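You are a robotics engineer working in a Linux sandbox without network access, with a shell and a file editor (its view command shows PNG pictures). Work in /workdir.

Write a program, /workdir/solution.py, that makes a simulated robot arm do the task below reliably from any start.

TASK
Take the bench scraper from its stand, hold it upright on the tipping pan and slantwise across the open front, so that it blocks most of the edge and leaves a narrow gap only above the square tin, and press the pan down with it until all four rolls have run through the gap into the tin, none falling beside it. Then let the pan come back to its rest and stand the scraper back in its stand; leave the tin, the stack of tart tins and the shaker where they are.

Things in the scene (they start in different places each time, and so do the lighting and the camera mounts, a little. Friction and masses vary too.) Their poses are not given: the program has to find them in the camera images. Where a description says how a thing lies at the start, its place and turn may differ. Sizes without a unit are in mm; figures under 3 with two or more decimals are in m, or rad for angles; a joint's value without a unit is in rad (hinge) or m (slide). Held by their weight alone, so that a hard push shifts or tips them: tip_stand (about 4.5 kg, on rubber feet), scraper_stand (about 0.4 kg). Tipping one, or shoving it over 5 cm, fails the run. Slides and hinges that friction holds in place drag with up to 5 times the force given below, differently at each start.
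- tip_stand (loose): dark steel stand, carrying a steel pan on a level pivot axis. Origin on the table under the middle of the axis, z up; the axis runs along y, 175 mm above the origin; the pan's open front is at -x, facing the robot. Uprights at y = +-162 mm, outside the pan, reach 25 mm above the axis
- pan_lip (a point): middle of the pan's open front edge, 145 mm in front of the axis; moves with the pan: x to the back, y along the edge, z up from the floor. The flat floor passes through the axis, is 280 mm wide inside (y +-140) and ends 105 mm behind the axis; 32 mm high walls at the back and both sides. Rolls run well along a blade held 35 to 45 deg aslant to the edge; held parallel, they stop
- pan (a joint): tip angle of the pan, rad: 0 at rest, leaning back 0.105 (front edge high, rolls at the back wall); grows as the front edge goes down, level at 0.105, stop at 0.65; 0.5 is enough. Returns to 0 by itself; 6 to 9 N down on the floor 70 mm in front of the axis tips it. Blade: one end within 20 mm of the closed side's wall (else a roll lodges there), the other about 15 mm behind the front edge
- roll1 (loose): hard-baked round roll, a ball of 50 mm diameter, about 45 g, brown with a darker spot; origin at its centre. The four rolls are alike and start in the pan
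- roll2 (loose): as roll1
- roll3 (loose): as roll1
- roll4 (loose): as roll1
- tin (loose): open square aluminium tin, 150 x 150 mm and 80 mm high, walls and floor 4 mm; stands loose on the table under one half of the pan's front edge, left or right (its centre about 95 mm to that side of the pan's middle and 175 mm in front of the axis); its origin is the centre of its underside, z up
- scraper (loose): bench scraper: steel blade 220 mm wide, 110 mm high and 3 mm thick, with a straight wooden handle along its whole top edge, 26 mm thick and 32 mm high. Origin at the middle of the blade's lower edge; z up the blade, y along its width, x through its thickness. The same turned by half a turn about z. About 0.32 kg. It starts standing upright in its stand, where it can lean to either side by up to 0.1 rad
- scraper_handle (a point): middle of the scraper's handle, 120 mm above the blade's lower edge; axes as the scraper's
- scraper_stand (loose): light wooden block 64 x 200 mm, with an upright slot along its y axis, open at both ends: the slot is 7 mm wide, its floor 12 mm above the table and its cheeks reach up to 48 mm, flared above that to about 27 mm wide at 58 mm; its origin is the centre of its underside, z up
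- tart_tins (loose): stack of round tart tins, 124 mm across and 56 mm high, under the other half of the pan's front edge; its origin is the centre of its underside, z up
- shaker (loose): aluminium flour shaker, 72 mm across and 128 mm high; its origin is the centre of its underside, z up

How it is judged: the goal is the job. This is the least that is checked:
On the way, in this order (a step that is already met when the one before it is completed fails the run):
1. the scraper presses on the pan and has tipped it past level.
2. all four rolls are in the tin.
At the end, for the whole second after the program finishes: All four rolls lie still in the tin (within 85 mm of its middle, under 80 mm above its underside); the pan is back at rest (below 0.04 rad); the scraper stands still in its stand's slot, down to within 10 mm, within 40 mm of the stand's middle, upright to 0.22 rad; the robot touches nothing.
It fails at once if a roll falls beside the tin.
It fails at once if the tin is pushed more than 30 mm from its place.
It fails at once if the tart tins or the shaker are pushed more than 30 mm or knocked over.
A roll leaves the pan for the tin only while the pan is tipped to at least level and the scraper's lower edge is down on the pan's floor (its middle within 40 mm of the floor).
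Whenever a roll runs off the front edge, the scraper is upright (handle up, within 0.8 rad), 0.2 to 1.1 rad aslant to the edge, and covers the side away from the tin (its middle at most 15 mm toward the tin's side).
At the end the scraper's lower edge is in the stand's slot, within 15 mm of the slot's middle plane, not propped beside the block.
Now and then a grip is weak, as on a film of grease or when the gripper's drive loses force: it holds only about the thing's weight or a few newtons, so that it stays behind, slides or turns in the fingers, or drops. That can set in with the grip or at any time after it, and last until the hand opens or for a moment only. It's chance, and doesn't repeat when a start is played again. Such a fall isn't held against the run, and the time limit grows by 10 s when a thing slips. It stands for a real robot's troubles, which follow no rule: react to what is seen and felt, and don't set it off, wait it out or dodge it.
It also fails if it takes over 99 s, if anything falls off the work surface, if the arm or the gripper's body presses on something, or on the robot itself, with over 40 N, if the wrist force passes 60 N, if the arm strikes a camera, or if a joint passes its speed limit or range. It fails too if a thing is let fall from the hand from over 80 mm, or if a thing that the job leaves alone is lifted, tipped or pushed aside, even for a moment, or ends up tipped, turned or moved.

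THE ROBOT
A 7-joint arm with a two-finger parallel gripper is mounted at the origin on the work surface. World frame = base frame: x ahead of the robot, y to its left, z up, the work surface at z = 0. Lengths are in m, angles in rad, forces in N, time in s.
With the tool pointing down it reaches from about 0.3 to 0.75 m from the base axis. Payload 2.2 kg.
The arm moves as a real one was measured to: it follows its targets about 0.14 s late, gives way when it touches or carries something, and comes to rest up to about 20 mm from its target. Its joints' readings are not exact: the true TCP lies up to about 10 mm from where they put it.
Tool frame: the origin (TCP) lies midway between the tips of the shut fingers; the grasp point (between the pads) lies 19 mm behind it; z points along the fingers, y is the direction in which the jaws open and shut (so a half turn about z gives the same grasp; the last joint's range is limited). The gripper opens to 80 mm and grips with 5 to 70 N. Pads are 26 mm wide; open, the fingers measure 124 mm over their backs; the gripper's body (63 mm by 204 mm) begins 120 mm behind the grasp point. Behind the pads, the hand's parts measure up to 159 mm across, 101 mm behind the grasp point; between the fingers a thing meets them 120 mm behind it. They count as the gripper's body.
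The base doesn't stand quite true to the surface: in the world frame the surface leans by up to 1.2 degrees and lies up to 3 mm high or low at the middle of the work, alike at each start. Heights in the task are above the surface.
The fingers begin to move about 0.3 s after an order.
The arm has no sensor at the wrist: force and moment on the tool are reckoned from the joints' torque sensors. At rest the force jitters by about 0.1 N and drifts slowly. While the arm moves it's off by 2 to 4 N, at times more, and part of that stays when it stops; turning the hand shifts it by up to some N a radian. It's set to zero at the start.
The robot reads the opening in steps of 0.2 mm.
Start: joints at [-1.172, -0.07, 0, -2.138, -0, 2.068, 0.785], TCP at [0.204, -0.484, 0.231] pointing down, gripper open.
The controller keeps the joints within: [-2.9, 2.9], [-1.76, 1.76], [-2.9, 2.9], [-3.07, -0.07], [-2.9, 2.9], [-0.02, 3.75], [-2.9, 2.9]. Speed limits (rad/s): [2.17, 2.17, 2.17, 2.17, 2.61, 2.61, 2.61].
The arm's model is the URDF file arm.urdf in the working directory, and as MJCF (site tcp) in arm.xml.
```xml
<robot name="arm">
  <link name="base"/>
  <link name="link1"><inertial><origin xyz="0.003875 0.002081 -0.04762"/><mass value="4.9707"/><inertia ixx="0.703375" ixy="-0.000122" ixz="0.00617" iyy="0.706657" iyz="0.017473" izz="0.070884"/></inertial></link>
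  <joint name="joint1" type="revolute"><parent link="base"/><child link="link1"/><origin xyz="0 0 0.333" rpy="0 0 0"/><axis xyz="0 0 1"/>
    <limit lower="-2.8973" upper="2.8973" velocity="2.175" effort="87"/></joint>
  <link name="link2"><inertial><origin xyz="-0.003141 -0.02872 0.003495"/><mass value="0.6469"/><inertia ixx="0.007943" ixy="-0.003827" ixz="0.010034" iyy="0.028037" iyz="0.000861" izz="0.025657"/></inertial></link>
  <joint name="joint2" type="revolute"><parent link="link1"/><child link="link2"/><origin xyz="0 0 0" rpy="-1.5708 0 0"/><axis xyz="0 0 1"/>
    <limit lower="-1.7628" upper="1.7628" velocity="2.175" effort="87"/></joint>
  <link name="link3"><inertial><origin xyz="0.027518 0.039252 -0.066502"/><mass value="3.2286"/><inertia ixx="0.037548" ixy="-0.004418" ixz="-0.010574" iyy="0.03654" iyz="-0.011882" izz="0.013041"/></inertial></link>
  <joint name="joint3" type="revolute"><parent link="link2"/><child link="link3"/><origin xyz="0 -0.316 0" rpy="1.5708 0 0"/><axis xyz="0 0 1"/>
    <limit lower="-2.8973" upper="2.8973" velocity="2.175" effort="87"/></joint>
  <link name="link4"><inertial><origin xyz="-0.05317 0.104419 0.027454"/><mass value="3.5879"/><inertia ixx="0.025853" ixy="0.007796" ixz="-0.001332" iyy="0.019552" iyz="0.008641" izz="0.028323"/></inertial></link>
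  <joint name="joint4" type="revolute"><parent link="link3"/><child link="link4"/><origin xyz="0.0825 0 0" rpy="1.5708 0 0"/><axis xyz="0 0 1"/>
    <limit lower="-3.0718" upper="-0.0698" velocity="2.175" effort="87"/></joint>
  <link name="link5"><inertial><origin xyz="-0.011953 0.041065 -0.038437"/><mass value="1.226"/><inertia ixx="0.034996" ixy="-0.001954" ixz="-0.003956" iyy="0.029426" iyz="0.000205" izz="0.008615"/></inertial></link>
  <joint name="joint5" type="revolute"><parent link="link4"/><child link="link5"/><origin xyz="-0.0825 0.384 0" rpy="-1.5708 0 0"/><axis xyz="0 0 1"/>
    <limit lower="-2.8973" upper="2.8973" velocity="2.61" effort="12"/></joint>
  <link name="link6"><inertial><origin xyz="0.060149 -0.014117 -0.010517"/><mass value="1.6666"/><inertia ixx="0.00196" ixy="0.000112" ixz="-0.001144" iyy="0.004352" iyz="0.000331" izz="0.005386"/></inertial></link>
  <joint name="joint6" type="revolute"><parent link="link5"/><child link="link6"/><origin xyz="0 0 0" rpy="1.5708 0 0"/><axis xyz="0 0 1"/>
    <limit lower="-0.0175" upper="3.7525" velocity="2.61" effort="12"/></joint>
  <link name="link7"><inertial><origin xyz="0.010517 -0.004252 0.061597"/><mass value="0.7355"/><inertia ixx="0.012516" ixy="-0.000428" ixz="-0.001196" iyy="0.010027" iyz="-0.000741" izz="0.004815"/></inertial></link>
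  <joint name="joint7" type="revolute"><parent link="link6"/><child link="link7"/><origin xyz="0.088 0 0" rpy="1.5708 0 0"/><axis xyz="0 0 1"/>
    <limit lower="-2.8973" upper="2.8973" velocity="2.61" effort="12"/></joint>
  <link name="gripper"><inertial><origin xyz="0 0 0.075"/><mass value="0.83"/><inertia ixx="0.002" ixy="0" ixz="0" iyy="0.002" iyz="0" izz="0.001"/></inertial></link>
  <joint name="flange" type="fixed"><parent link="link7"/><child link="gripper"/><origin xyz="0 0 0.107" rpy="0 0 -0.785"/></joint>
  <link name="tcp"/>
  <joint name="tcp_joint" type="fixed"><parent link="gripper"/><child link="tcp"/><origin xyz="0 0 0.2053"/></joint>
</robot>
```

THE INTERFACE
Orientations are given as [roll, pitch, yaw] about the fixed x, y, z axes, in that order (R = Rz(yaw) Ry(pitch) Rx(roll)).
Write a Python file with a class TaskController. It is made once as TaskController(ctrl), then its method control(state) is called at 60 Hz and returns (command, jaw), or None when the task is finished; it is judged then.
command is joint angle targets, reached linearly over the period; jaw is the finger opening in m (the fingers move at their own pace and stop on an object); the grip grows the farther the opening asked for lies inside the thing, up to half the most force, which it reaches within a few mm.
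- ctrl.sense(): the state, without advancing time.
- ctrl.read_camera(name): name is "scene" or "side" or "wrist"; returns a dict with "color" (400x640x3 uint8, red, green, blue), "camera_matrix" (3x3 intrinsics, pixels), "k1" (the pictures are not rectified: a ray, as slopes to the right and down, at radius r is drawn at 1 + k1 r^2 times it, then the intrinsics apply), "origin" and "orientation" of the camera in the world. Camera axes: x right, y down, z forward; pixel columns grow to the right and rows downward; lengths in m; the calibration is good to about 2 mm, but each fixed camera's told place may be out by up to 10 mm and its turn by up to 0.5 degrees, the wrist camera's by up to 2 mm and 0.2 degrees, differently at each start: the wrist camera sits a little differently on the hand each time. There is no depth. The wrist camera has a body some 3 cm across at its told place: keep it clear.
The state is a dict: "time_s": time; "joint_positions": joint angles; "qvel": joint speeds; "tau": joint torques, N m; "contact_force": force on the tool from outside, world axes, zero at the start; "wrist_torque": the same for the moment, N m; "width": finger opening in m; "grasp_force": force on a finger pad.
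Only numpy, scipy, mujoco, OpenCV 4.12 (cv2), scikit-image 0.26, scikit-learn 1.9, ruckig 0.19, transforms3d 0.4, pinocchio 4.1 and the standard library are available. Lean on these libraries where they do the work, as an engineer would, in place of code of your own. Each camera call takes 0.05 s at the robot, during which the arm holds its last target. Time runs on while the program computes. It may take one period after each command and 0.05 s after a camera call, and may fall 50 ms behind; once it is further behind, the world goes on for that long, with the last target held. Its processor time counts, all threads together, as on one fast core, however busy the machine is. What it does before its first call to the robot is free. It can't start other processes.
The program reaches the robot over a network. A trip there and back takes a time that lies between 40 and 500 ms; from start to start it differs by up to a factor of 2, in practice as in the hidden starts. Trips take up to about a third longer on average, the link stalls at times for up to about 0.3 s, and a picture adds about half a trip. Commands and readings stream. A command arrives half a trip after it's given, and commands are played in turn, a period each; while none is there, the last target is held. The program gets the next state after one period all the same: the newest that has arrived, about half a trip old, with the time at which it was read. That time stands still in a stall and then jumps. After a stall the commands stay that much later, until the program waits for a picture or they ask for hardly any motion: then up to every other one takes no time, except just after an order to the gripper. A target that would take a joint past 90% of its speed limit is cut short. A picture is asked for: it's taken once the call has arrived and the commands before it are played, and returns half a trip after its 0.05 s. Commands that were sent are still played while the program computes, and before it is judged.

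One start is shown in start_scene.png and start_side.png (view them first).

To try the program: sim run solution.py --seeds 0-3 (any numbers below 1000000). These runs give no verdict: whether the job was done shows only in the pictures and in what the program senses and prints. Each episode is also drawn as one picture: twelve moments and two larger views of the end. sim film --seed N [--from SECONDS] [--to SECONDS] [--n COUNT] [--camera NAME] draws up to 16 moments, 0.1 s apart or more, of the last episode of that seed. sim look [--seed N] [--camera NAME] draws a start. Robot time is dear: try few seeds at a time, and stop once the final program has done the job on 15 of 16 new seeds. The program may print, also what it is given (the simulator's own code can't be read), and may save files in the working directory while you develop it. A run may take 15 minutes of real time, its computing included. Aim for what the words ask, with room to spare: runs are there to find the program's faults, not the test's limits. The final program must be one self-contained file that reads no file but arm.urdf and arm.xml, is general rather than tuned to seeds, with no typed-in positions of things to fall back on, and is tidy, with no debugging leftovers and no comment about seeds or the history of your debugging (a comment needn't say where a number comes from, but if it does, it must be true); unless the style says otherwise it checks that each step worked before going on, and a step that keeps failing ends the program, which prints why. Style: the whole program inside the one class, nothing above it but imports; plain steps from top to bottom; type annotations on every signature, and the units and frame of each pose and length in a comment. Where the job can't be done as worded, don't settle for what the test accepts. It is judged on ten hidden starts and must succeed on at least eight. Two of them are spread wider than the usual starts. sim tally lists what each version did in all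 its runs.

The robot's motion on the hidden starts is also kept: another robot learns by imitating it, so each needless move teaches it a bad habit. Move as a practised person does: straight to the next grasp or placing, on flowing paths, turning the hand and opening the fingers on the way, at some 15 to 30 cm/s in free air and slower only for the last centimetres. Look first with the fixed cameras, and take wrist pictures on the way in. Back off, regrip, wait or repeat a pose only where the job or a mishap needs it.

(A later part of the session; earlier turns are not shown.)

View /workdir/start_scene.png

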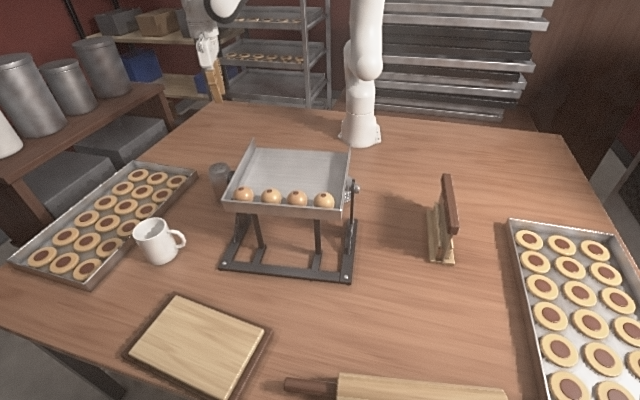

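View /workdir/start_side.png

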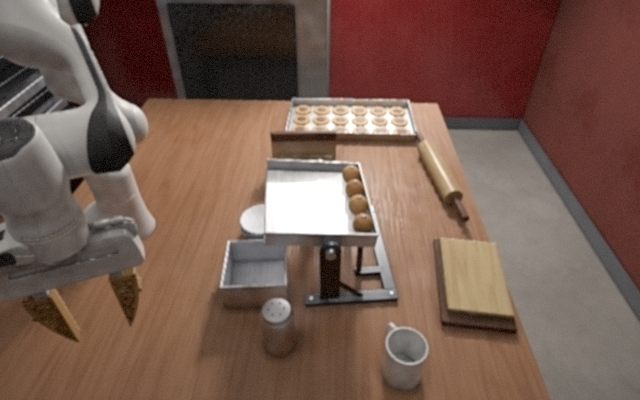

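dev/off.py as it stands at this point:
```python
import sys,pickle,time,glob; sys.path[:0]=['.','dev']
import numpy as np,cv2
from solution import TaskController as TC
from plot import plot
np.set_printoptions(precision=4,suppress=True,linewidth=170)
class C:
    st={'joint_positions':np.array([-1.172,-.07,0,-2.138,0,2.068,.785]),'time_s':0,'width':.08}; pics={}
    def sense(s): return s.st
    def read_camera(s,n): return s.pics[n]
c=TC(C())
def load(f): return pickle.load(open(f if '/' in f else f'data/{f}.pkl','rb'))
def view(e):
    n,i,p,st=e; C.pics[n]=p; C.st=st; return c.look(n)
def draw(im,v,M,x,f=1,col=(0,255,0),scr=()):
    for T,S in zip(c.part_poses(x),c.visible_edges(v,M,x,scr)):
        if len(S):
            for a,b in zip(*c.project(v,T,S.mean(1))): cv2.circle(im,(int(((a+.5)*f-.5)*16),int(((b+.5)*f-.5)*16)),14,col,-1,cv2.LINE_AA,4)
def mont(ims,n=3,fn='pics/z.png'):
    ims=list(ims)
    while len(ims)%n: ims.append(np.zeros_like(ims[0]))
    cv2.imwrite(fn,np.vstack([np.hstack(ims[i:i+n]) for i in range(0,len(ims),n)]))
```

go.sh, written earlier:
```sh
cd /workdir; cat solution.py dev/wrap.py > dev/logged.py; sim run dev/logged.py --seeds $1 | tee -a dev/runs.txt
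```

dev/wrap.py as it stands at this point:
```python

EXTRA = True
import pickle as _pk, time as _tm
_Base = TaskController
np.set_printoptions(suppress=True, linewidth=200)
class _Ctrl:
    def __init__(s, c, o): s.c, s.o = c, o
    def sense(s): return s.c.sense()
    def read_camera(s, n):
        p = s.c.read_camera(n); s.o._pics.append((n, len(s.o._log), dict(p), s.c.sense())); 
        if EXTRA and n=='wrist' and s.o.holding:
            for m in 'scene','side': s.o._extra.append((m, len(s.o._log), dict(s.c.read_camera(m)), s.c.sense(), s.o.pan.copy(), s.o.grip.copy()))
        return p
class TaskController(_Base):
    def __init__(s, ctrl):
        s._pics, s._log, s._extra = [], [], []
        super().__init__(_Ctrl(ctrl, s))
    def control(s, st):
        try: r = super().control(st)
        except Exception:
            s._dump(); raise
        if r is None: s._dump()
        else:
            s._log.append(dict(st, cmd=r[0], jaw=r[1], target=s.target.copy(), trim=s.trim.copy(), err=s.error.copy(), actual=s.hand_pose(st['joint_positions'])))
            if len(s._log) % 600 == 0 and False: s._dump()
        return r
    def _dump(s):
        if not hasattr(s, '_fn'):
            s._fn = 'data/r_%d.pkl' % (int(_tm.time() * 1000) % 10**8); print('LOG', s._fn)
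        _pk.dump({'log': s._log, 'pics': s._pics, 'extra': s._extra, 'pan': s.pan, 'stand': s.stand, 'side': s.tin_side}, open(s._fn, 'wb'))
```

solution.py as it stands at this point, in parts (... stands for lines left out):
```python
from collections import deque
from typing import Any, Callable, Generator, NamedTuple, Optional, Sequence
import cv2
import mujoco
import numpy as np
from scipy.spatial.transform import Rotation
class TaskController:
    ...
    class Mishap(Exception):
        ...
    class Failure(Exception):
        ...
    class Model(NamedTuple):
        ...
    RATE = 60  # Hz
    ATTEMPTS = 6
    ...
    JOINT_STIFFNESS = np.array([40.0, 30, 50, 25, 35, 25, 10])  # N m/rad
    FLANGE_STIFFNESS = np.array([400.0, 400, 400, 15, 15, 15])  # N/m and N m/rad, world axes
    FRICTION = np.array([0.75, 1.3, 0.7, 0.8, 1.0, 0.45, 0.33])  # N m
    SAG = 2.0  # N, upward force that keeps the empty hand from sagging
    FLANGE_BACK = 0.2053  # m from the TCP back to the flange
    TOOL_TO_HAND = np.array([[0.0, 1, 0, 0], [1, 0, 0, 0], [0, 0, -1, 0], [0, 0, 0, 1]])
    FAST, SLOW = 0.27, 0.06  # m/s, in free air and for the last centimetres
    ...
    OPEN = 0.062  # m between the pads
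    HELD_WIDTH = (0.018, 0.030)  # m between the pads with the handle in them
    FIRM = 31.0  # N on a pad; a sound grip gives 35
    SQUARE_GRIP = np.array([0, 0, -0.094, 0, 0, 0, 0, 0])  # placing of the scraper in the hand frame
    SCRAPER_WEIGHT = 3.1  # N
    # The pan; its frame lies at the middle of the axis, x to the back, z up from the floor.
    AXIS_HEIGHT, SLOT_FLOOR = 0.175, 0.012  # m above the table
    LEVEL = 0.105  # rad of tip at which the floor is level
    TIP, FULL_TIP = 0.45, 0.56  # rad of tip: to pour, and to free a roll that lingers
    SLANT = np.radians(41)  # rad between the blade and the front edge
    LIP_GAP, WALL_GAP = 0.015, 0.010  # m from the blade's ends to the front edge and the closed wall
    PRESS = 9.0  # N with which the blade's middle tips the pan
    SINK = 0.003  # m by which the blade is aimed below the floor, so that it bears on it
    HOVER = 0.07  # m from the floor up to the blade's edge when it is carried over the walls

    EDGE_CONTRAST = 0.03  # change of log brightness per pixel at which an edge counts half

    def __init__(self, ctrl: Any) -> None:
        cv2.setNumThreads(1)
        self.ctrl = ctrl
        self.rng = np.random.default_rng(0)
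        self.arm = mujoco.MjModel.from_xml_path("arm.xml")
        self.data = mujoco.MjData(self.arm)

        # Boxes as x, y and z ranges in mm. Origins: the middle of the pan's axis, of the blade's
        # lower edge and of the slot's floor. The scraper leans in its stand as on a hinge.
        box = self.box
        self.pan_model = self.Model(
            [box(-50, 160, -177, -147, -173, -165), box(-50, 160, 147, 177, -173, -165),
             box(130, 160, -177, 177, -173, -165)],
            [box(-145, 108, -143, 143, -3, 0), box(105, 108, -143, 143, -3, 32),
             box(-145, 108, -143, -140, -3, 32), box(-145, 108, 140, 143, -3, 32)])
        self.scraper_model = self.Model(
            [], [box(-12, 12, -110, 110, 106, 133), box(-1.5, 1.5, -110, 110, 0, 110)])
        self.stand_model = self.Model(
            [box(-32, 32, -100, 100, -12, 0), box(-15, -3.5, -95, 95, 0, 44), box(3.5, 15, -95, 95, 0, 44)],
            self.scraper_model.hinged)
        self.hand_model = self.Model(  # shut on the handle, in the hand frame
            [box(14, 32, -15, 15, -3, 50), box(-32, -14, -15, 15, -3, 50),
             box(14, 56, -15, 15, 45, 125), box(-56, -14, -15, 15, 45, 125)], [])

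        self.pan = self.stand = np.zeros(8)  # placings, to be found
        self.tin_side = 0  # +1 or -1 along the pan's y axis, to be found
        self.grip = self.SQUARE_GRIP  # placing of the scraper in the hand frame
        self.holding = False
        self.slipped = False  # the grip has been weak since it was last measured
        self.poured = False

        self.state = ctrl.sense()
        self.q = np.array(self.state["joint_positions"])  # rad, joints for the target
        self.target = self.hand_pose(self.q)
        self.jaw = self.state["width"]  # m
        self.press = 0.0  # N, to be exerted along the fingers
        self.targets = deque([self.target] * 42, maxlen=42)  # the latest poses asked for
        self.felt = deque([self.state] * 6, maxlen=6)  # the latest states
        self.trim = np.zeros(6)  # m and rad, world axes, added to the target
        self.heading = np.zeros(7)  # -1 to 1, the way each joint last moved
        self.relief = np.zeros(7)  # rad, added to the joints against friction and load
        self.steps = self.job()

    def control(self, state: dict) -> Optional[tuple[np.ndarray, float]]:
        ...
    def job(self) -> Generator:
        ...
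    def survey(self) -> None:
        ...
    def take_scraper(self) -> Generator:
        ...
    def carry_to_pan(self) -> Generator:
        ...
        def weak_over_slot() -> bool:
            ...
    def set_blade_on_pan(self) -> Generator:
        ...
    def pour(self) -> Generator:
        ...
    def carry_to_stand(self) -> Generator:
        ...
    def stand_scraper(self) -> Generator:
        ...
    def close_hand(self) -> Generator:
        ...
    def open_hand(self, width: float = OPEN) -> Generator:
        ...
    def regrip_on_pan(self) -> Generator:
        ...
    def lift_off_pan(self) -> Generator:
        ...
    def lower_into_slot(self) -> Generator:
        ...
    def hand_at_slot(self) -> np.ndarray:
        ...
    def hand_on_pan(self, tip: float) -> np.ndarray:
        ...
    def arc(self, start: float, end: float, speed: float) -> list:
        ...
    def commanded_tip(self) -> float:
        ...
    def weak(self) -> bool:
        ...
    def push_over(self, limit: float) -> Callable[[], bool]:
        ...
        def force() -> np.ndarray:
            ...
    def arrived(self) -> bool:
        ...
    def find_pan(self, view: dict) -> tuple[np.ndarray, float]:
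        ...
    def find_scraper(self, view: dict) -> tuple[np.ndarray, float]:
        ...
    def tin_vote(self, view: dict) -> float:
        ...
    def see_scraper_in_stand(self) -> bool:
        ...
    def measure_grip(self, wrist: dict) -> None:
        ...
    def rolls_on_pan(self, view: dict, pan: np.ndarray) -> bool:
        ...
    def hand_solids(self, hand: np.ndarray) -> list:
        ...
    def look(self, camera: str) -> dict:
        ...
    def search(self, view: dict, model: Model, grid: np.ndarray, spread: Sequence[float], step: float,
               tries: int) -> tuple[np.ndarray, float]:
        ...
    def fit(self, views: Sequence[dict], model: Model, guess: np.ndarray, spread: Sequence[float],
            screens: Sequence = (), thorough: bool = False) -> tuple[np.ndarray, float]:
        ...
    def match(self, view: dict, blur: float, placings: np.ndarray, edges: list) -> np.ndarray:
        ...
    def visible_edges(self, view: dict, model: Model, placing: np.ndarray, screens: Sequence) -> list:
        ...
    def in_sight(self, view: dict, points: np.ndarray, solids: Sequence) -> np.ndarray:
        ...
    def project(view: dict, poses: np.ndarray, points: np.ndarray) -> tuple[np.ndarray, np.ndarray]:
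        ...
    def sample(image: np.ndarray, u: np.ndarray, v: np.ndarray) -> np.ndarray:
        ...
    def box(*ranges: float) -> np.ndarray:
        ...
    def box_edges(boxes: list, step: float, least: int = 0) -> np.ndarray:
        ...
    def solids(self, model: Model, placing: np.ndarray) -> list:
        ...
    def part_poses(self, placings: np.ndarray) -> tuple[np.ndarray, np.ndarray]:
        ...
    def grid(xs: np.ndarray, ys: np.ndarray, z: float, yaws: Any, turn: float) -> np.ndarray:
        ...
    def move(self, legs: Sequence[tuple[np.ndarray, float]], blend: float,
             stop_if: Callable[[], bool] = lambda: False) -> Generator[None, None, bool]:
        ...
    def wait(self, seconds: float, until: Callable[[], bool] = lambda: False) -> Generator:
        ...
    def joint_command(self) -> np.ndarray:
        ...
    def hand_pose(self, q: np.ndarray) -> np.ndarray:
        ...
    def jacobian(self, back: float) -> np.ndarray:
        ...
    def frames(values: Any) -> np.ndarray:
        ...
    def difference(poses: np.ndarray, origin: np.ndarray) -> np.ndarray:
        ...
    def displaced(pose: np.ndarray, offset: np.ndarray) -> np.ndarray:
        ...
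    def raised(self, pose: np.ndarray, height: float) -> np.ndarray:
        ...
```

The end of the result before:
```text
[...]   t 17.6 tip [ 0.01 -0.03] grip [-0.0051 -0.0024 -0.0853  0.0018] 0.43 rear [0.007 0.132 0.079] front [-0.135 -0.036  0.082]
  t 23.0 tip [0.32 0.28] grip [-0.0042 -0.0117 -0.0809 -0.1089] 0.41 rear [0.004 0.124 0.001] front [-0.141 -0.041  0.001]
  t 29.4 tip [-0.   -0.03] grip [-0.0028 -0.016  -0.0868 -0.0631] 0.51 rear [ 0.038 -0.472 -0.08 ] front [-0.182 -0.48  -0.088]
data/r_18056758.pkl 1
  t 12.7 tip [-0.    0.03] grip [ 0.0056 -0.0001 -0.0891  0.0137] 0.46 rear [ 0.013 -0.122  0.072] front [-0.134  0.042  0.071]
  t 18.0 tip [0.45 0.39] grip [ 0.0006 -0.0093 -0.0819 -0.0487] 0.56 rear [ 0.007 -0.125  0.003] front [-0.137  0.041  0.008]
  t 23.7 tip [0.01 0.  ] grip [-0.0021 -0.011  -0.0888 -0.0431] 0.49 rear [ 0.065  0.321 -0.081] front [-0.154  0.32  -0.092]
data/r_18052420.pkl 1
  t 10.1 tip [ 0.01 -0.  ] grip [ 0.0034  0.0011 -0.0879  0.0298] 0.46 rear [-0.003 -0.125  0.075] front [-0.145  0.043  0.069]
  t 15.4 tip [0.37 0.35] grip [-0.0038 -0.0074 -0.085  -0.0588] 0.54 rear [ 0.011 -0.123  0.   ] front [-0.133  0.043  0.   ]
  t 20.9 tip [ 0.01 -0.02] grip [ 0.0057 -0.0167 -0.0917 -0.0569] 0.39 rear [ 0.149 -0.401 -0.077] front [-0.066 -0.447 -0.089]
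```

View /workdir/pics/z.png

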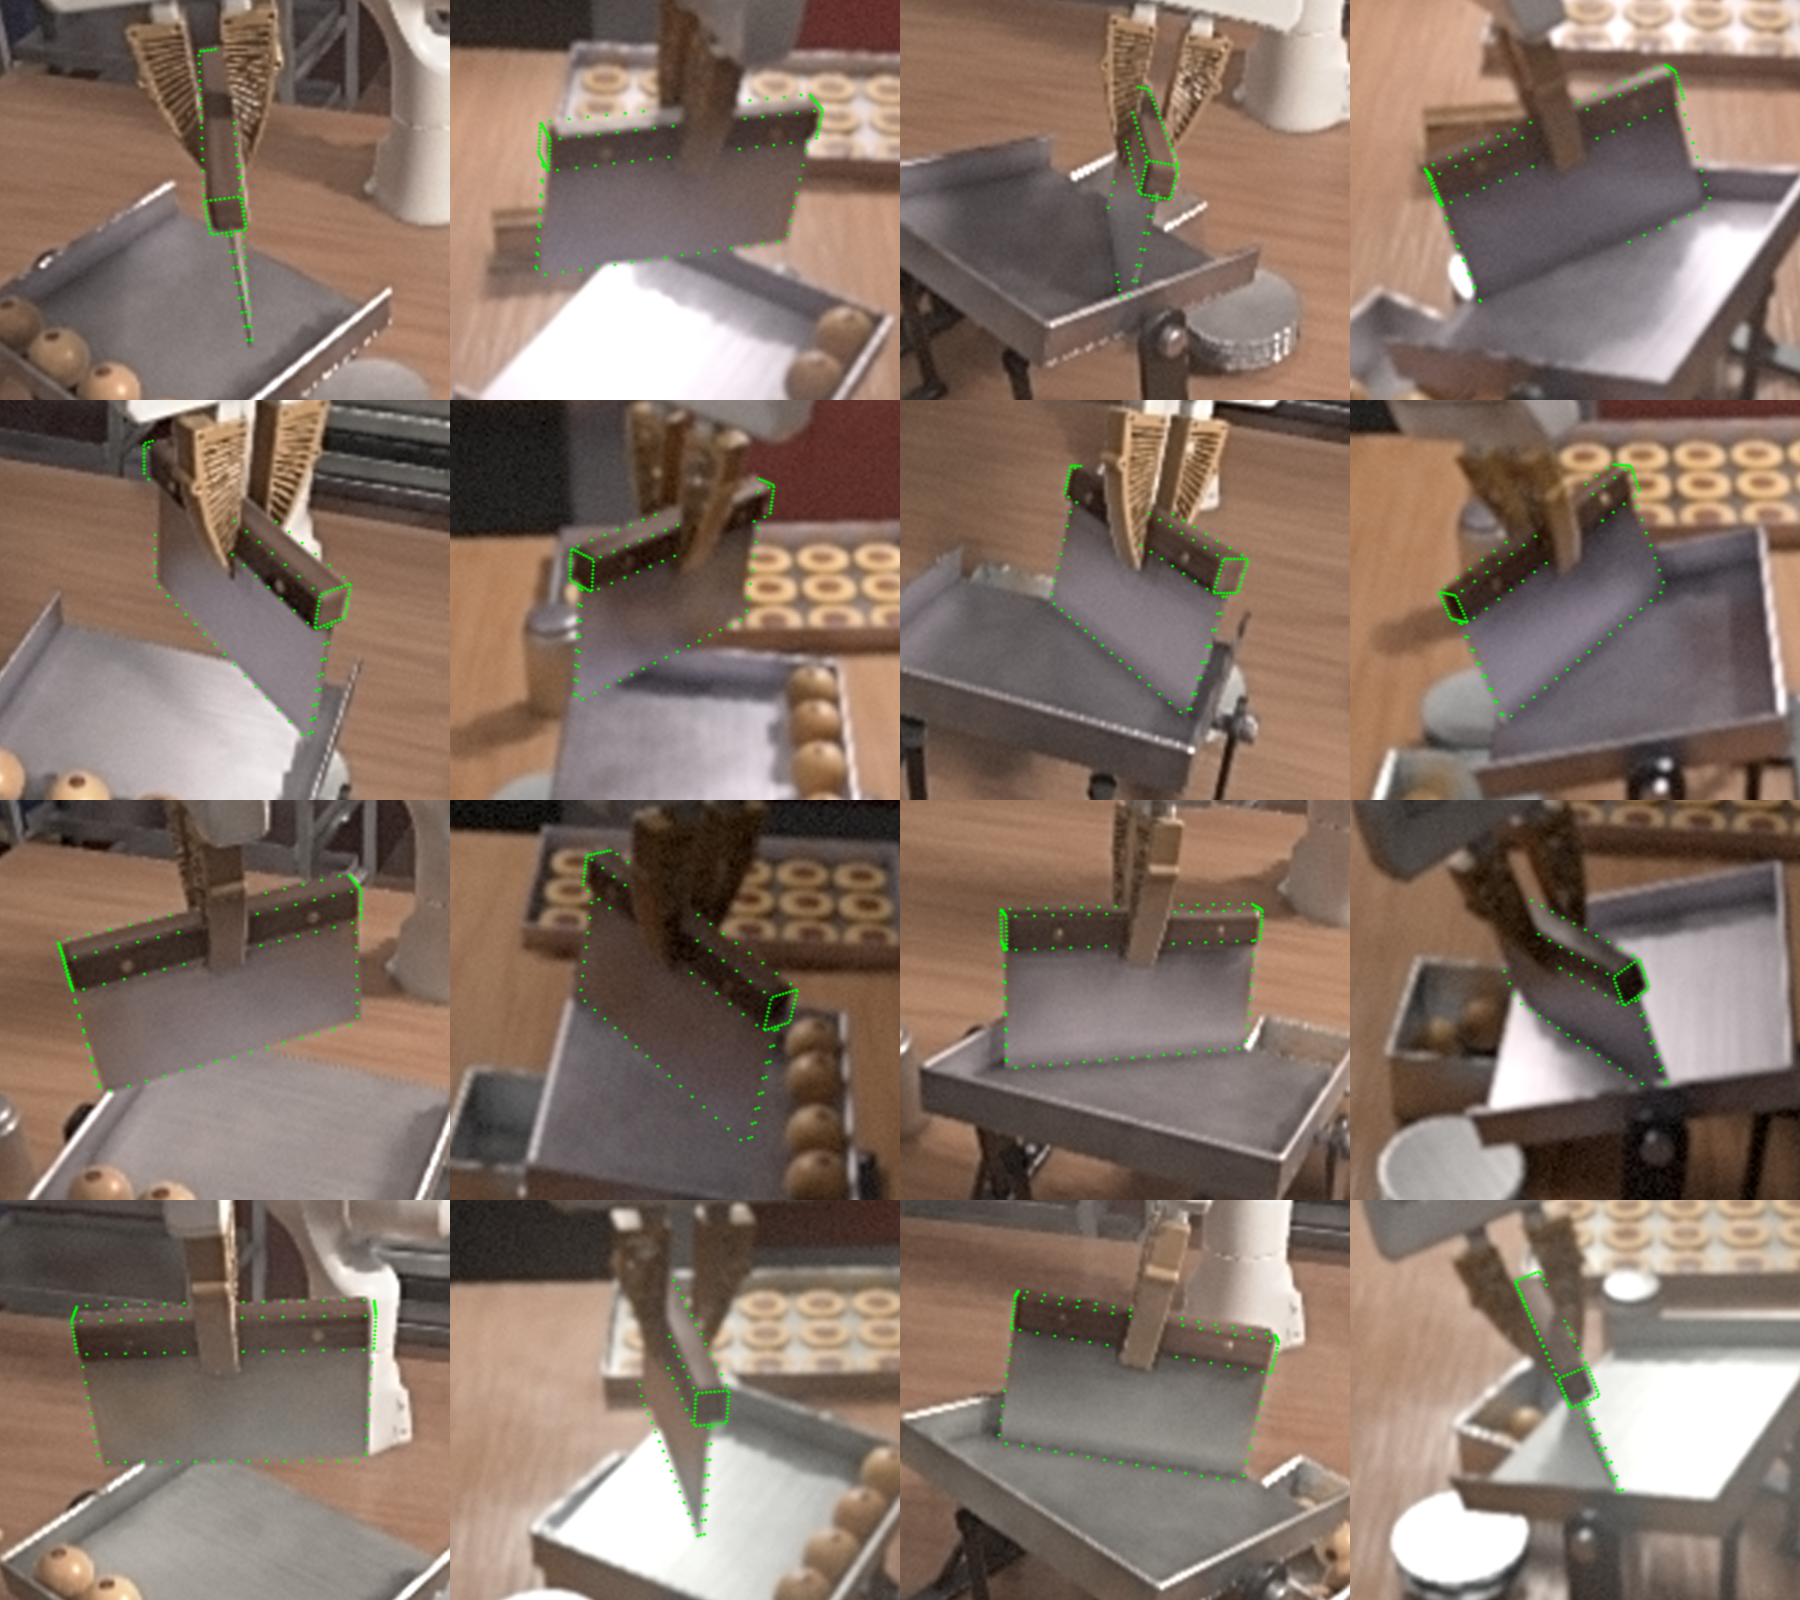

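```bash
cd /workdir; cat > dev/t8.py <<'E'
from off import *
fs=[l.split()[1] for l in open('dev/runs.txt') if 'LOG' in l][-4:]
D=[load(f) for f in fs]; V=[]
for d in D:
    ks=[k for k,e in enumerate(d['pics']) if e[0]=='wrist' and e[3]['width']<.03][:2]; V.append([view(d['pics'][k]) for k in ks])
ims=[]
for d,(v,w) in list(zip(D,V))[:2]:
    T=c.part_poses(d['pan'])[1]
    for pt in [[-.145,.14*d['side'],.02],[.105,.14*d['side'],.02],[.105,-.14*d['side'],.02]]:
        im=cv2.resize(v['color'][:,:,::-1],None,fx=8,fy=8,interpolation=cv2.INTER_CUBIC); draw(im,v,c.pan_model,d['pan'],8); u,x=[int(a[0]*8) for a in c.project(v,T,np.array([pt])*[1,-1,1])]; ims.append(cv2.getRectSubPix(im,(600,600),(u,x)))
mont(ims,3)
b=c.box; base=c.pan_model.fixed
def model(i,o,lo,hi,w): return c.Model(base,[b(-145,105+w,-140-w,140+w,-3,0),b(105,105+w,-140-w,140+w,-3,lo),b(-145,105+w,-140-w,-140,-3,lo),b(-145,105+w,140,140+w,-3,lo),b(105+i,105+o,-140-o,140+o,lo,hi),b(-145,105+o,-140-o,-140-i,lo,hi),b(-145,105+o,140+i,140+o,lo,hi)])
def m2(i,o,hi): return c.Model(base,[b(-145,105+o,-140-o,140+o,-3,0),b(105+i,105+o,-140-o,140+o,-3,hi),b(-145,105+o,-140-o,-140-i,-3,hi),b(-145,105+o,140+i,140+o,-3,hi)])
for name,M in [('orig',c.pan_model)]+[((i,o,hi),m2(i,o,hi)) for i,o,hi in [(0,4,32),(0,4,34),(0,5,34),(0,4,36),(1,5,35),(0,3,35),(0,3,38)]]:
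    out=[]
    for d,(v,w) in zip(D,V):
        r,m=c.fit([v],M,d['pan'],[.006,.006,.005,.008,.008,.02,0,0],c.hand_solids(v['hand']),thorough=True)
        r2,m2_=c.fit([w],M,np.r_[r[:6],-.25,0],[.003,.003,.003,0,0,.005,.1,0],c.hand_solids(w['hand']),thorough=True)
        out.append('z%.1f r%.3f p%.3f m%.2f dz%.1f tip%.2f m%.2f|'%(r[2]*1e3,r[3],r[4],m,(r2[2]-r[2])*1e3,.105-r2[6],m2_))
    print(name,*out)
E
python dev/t8.py
```

View /workdir/pics/z.png

```text
orig z173.0 r0.002 p-0.022 m0.68 dz-2.4 tip0.33 m0.69| z173.4 r0.015 p-0.026 m0.70 dz-1.0 tip0.34 m0.69| z174.4 r0.005 p-0.012 m0.68 dz1.1 tip0.39 m0.59| z175.4 r0.003 p0.007 m0.66 dz-0.5 tip0.36 m0.57|
(0, 4, 32) z171.9 r0.000 p-0.027 m0.69 dz-2.3 tip0.33 m0.72| z172.5 r0.016 p-0.027 m0.71 dz-1.6 tip0.29 m0.74| z174.6 r0.007 p-0.008 m0.70 dz-0.0 tip0.39 m0.62| z173.3 r0.003 p0.007 m0.68 dz-0.6 tip0.37 m0.59|
(0, 4, 34) z169.6 r0.001 p-0.025 m0.67 dz-1.3 tip0.32 m0.71| z170.9 r0.011 p-0.024 m0.70 dz-1.5 tip0.31 m0.69| z174.2 r0.004 p-0.003 m0.66 dz-1.1 tip0.38 m0.60| z171.0 r0.006 p0.008 m0.68 dz1.0 tip0.35 m0.58|
(0, 5, 34) z168.6 r0.001 p-0.027 m0.68 dz-1.3 tip0.32 m0.70| z170.2 r0.022 p-0.028 m0.71 dz-1.1 tip0.28 m0.72| z172.3 r-0.003 p0.004 m0.68 dz-0.3 tip0.40 m0.56| z170.7 r0.002 p0.013 m0.68 dz0.2 tip0.35 m0.59|
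(0, 4, 36) z168.2 r0.000 p-0.029 m0.68 dz-1.3 tip0.31 m0.71| z169.5 r0.016 p-0.031 m0.70 dz-1.3 tip0.27 m0.72| z171.4 r0.007 p-0.010 m0.70 dz0.0 tip0.38 m0.62| z170.1 r0.002 p0.010 m0.66 dz0.2 tip0.35 m0.58|
(1, 5, 35) z167.2 r-0.000 p-0.030 m0.68 dz-1.0 tip0.31 m0.72| z167.0 r0.018 p-0.037 m0.70 dz0.5 tip0.26 m0.72| z171.9 r0.003 p0.008 m0.66 dz-0.8 tip0.39 m0.62| z169.3 r0.001 p0.010 m0.68 dz0.8 tip0.32 m0.60|
(0, 3, 35) z170.6 r-0.000 p-0.024 m0.67 dz-2.4 tip0.32 m0.70| z171.3 r0.015 p-0.029 m0.70 dz-1.2 tip0.31 m0.69| z174.5 r0.008 p0.001 m0.64 dz-0.6 tip0.39 m0.62| z173.6 r-0.001 p0.010 m0.65 dz-0.6 tip0.35 m0.56|
(0, 3, 38) z167.7 r-0.002 p-0.027 m0.67 dz-1.4 tip0.31 m0.71| z168.2 r0.013 p-0.032 m0.70 dz0.2 tip0.31 m0.70| z172.3 r0.004 p0.001 m0.64 dz-0.7 tip0.38 m0.61| z171.0 r0.000 p0.016 m0.64 dz-0.1 tip0.35 m0.57|
```

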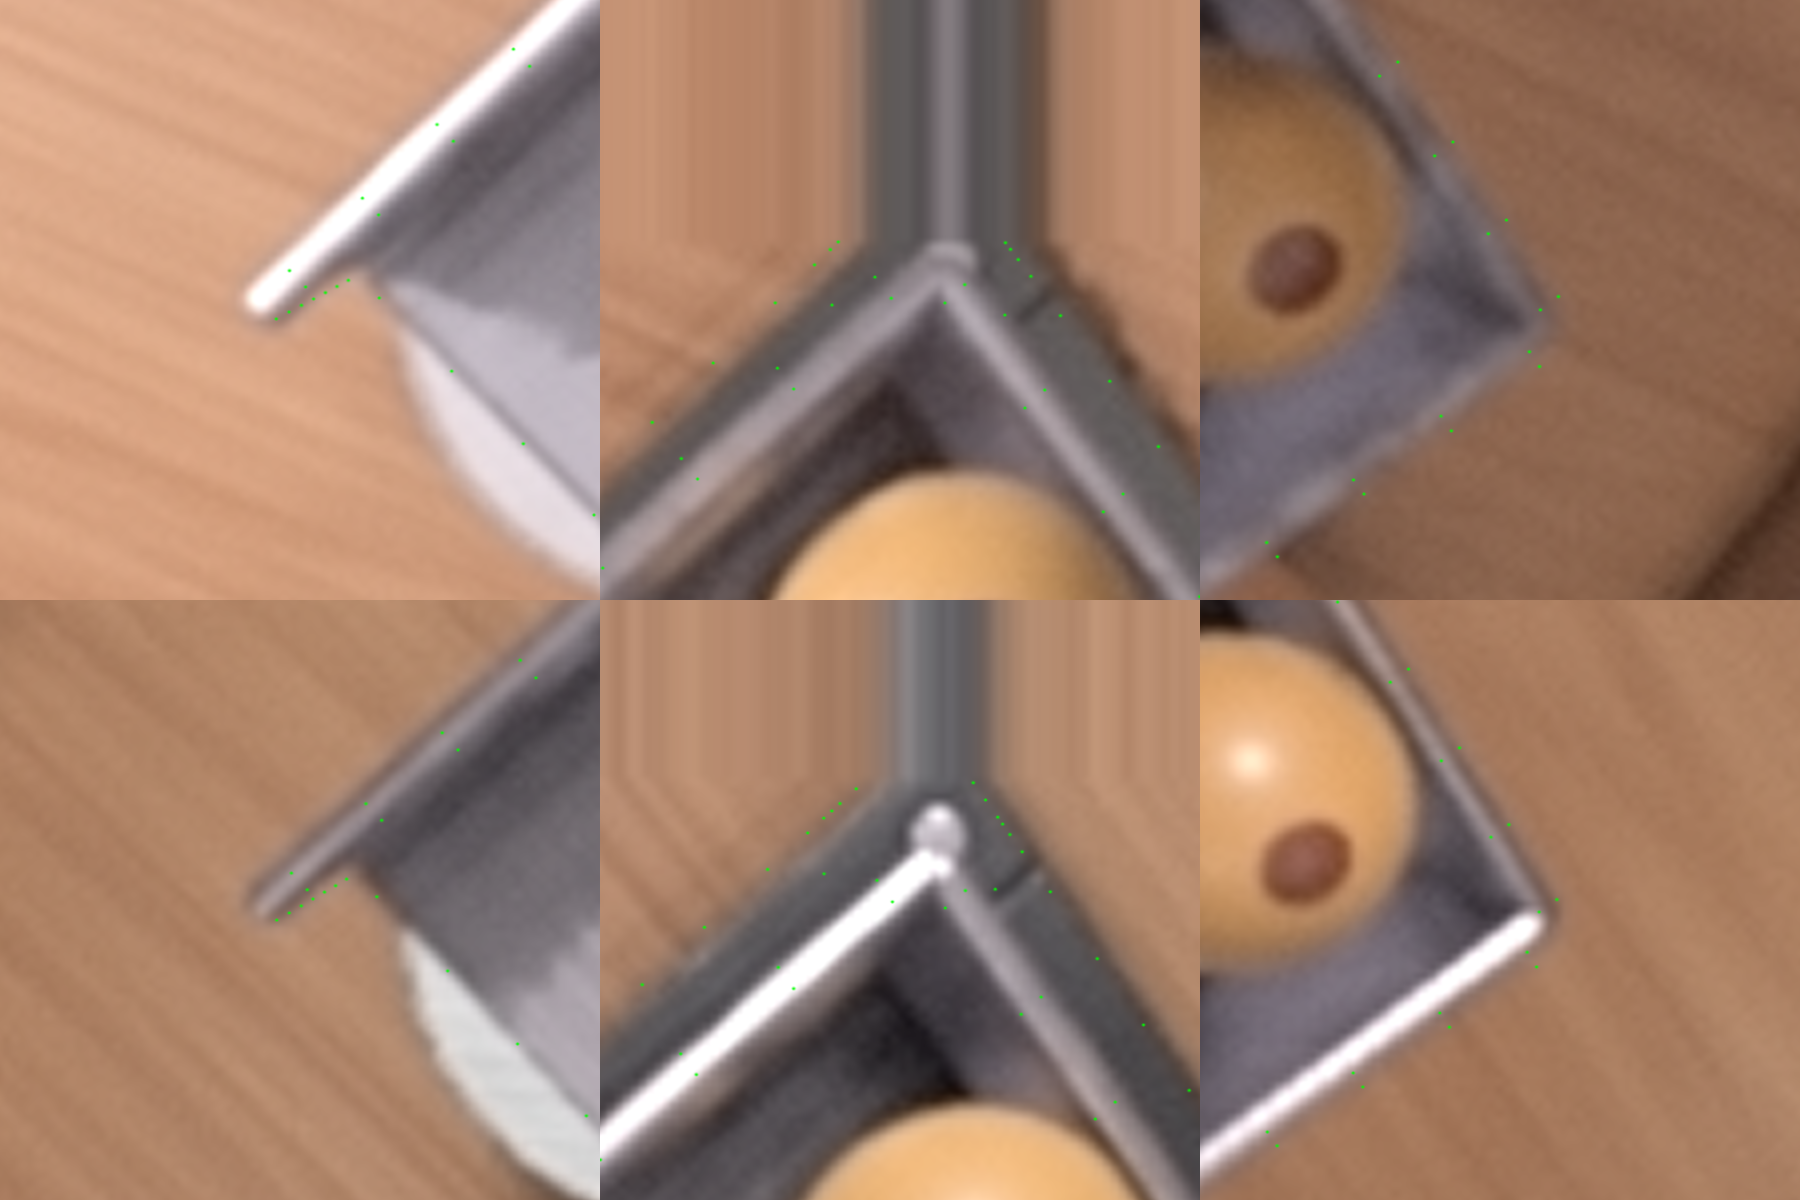

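```bash
cd /workdir; python - <<'E'
s=open('solution.py').read()
def R(a,b):
    global s
    assert s.count(a)>=1,a
    s=s.replace(a,b)
R("""box(-145, 108, -143, 143, -3, 0), box(105, 108, -143, 143, -3, 32),
             box(-145, 108, -143, -140, -3, 32), box(-145, 108, 140, 143, -3, 32)""","""box(-145, 109, -144, 144, -3, 0), box(105, 109, -144, 144, -3, 34),
             box(-145, 109, -144, -140, -3, 34), box(-145, 109, 140, 144, -3, 34)""")
R("SINK = 0.003","SINK = 0.004")
open('solution.py','w').write(s)
E
sed -i 's/^EXTRA = True/EXTRA = False/' dev/wrap.py
cat > dev/ev.py <<'E'
from off import *
for f in sys.argv[1:]:
    L=load(f)['log']; t=np.array([s['time_s'] for s in L]); g=np.array([s['grasp_force'] for s in L]); w=np.array([s['width'] for s in L]); j=np.array([s['jaw'] for s in L])
    bad=(g<33)&(w<.028)&(j<.01); t0=t[np.argmax(g>10)]; i=0; out=[]
    while i<len(L):
        if bad[i]:
            k=i
            while k<len(L) and bad[k]: k+=1
            out.append('[+%.2f s for %.2f, F %.0f, w %.1f->%.1f z %.3f]'%(t[i]-t0,t[min(k,len(L)-1)]-t[i],np.median(g[i:min(k,i+15)]),w[i]*1e3,w[k-1]*1e3,L[i]['actual'][2,3])); i=k
        i+=1
    print(f,'grip %.1f'%t0,*out)
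E
bash dev/go.sh 8-15 | grep -v "DBG \(warm\|survey\|stand\|pan\|rest\)\|drawn\|printed"; python dev/ev.py data/r_*.pkl
```

```text
seed 8: ran (27.22 s, 1.39 s of it while the program computed)
  peaks (forces smoothed over 0.04 s; joint_speed as a share of its limit): {'wrist_N': 9.67, 'joint_speed': 0.34}
    DBG slide 0.001 False
    DBG tip 0.452 rear [ 0.0121 -0.1262 -0.0051] front [-0.1335  0.0388 -0.004 ] True
    DBG slide 0.001 False
    Done: the pan is empty and the scraper is back in its stand.
    LOG data/r_18165260.pkl
seed 9: ran (26.85 s, 1.35 s of it while the program computed)
  peaks (forces smoothed over 0.04 s; joint_speed as a share of its limit): {'wrist_N': 8.46, 'joint_speed': 0.33}
    DBG slide 0.0 False
    DBG tip 0.436 rear [ 0.0135  0.1313 -0.0037] front [-0.1307 -0.0349 -0.0058] True
    DBG slide -0.002 False
    Done: the pan is empty and the scraper is back in its stand.
    LOG data/r_18165337.pkl
seed 10: ran (31.65 s, 1.89 s of it while the program computed)
  peaks (forces smoothed over 0.04 s; joint_speed as a share of its limit): {'wrist_N': 14.5, 'joint_speed': 0.38}
    DBG slide 0.0 False
    DBG tip 0.509 rear [ 0.0079  0.1321 -0.0106] front [-0.1347 -0.0352 -0.0013] True
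    DBG slide -0.001 False
    At 24.1 s: the blade missed the slot.
    DBG slide -0.002 True
    DBG grip [-0.0024  0.0014 -0.0927  0.0498  0.      0.      0.      0.    ] 0.39
    Done: the pan is empty and the scraper is back in its stand.
    LOG data/r_18169877.pkl
seed 11: ran (32.49 s, 1.48 s of it while the program computed)
  peaks (forces smoothed over 0.04 s; joint_speed as a share of its limit): {'wrist_N': 6.25, 'joint_speed': 0.47}
    At 10.7 s: the grip went weak over the stand.
    DBG slide 0.0 False
    DBG tip 0.361 rear [0.0153 0.1326 0.0004] front [-0.1277 -0.0341 -0.0135] True
    DBG slide 0.002 False
    Done: the pan is empty and the scraper is back in its stand.
    LOG data/r_18173732.pkl
seed 12: ran (28.35 s, 1.43 s of it while the program computed)
  peaks (forces smoothed over 0.04 s; joint_speed as a share of its limit): {'wrist_N': 10.46, 'joint_speed': 0.36}
    DBG slide -0.002 False
    DBG tip 0.452 rear [ 0.0122  0.1295 -0.0044] front [-0.132  -0.0366 -0.0035] True
    DBG slide -0.001 False
    Done: the pan is empty and the scraper is back in its stand.
    LOG data/r_18191351.pkl
seed 13: ran (29.62 s, 1.39 s of it while the program computed)
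  peaks (forces smoothed over 0.04 s; joint_speed as a share of its limit): {'wrist_N': 6.94, 'joint_speed': 0.34}
    DBG slide 0.002 False
    DBG tip 0.446 rear [ 0.0129 -0.1279 -0.0064] front [-0.1313  0.0382 -0.0073] True
    DBG slide 0.001 False
    Done: the pan is empty and the scraper is back in its stand.
    LOG data/r_18192720.pkl
seed 14: ran (28.38 s, 1.4 s of it while the program computed)
  peaks (forces smoothed over 0.04 s; joint_speed as a share of its limit): {'wrist_N': 6.62, 'joint_speed': 0.36}
    DBG slide 0.001 False
    DBG tip 0.452 rear [ 0.0125 -0.1266 -0.0077] front [-0.1326  0.0388 -0.0072] True
    DBG slide 0.001 False
    Done: the pan is empty and the scraper is back in its stand.
    LOG data/r_18196126.pkl
seed 15: ran (39.22 s, 2.04 s of it while the program computed)
  peaks (forces smoothed over 0.04 s; joint_speed as a share of its limit): {'wrist_N': 17.21, 'joint_speed': 0.36}
    At 11.6 s: the grip went weak over the stand.
    DBG slide 0.006 False
    DBG tip 0.294 rear [ 0.0106 -0.1283 -0.0024] front [-0.1323  0.0374 -0.0252] True
    DBG slide 0.004 False
    At 31.6 s: the blade missed the slot.
    DBG slide 0.003 True
    DBG grip [-0.0048 -0.0129 -0.0963 -0.1419  0.      0.      0.      0.    ] 0.55
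    Done: the pan is empty and the scraper is back in its stand.
    LOG data/r_18219843.pkl
8 run
data/r_17150345.pkl grip 6.6 [+-0.03 s for 0.05, F 15, w 27.8->24.6 z 0.104] [+4.78 s for 0.07, F 26, w 24.4->24.6 z 0.347]
data/r_17158806.pkl grip 8.8 [+-0.04 s for 0.04, F 0, w 27.8->26.0 z 0.108] [+0.60 s for 17.55, F 22, w 24.2->0.5 z 0.108]
data/r_17772444.pkl grip 6.2 [+-0.03 s for 0.05, F 1, w 27.9->24.7 z 0.101]
data/r_17774445.pkl grip 8.7 [+-0.04 s for 0.04, F 0, w 27.9->27.9 z 0.097]
data/r_17776451.pkl grip 8.5 [+-0.03 s for 0.06, F 4, w 27.2->24.0 z 0.095]
data/r_17783232.pkl grip 8.0 [+-0.03 s for 0.03, F 3, w 27.2->25.5 z 0.103]
data/r_18052420.pkl grip 5.8 [+-0.03 s for 0.03, F 4, w 27.2->25.5 z 0.098]
data/r_18053947.pkl grip 8.6 [+-0.03 s for 0.03, F 3, w 27.2->25.5 z 0.098]
data/r_18056758.pkl grip 8.3 [+-0.05 s for 0.05, F 0, w 27.9->25.5 z 0.101] [+10.19 s for 0.37, F 24, w 24.0->24.4 z 0.240]
data/r_18061353.pkl grip 6.8 [+0.00 s for 0.02, F 17, w 24.7->24.7 z 0.095] [+0.20 s for 0.33, F 10, w 24.0->25.3 z 0.095] [+5.51 s for 0.05, F 5, w 27.2->24.0 z 0.094]
data/r_18165260.pkl grip 8.4 [+-0.03 s for 0.03, F 3, w 27.2->25.5 z 0.101]
data/r_18165337.pkl grip 6.9 [+-0.03 s for 0.05, F 5, w 27.2->24.0 z 0.097]
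data/r_18169877.pkl grip 7.0 [+-0.02 s for 0.02, F 6, w 25.6->25.6 z 0.094]
data/r_18173732.pkl grip 8.1 [+-0.03 s for 0.03, F 2, w 27.2->25.5 z 0.096] [+0.18 s for 0.26, F 13, w 24.0->24.9 z 0.096] [+5.08 s for 0.02, F 17, w 24.7->24.7 z 0.098]
data/r_18191351.pkl grip 8.9 [+-0.03 s for 0.05, F 1, w 27.9->24.7 z 0.101]
data/r_18192720.pkl grip 9.0 [+-0.03 s for 0.05, F 5, w 27.2->24.0 z 0.100]
data/r_18196126.pkl grip 8.3 [+-0.04 s for 0.04, F 2, w 27.9->25.5 z 0.100]
data/r_18219843.pkl grip 8.8 [+-0.03 s for 0.04, F 1, w 27.9->24.7 z 0.100] [+0.19 s for 0.69, F 10, w 24.2->25.5 z 0.100] [+5.78 s for 0.05, F 7, w 27.2->24.0 z 0.094]
```

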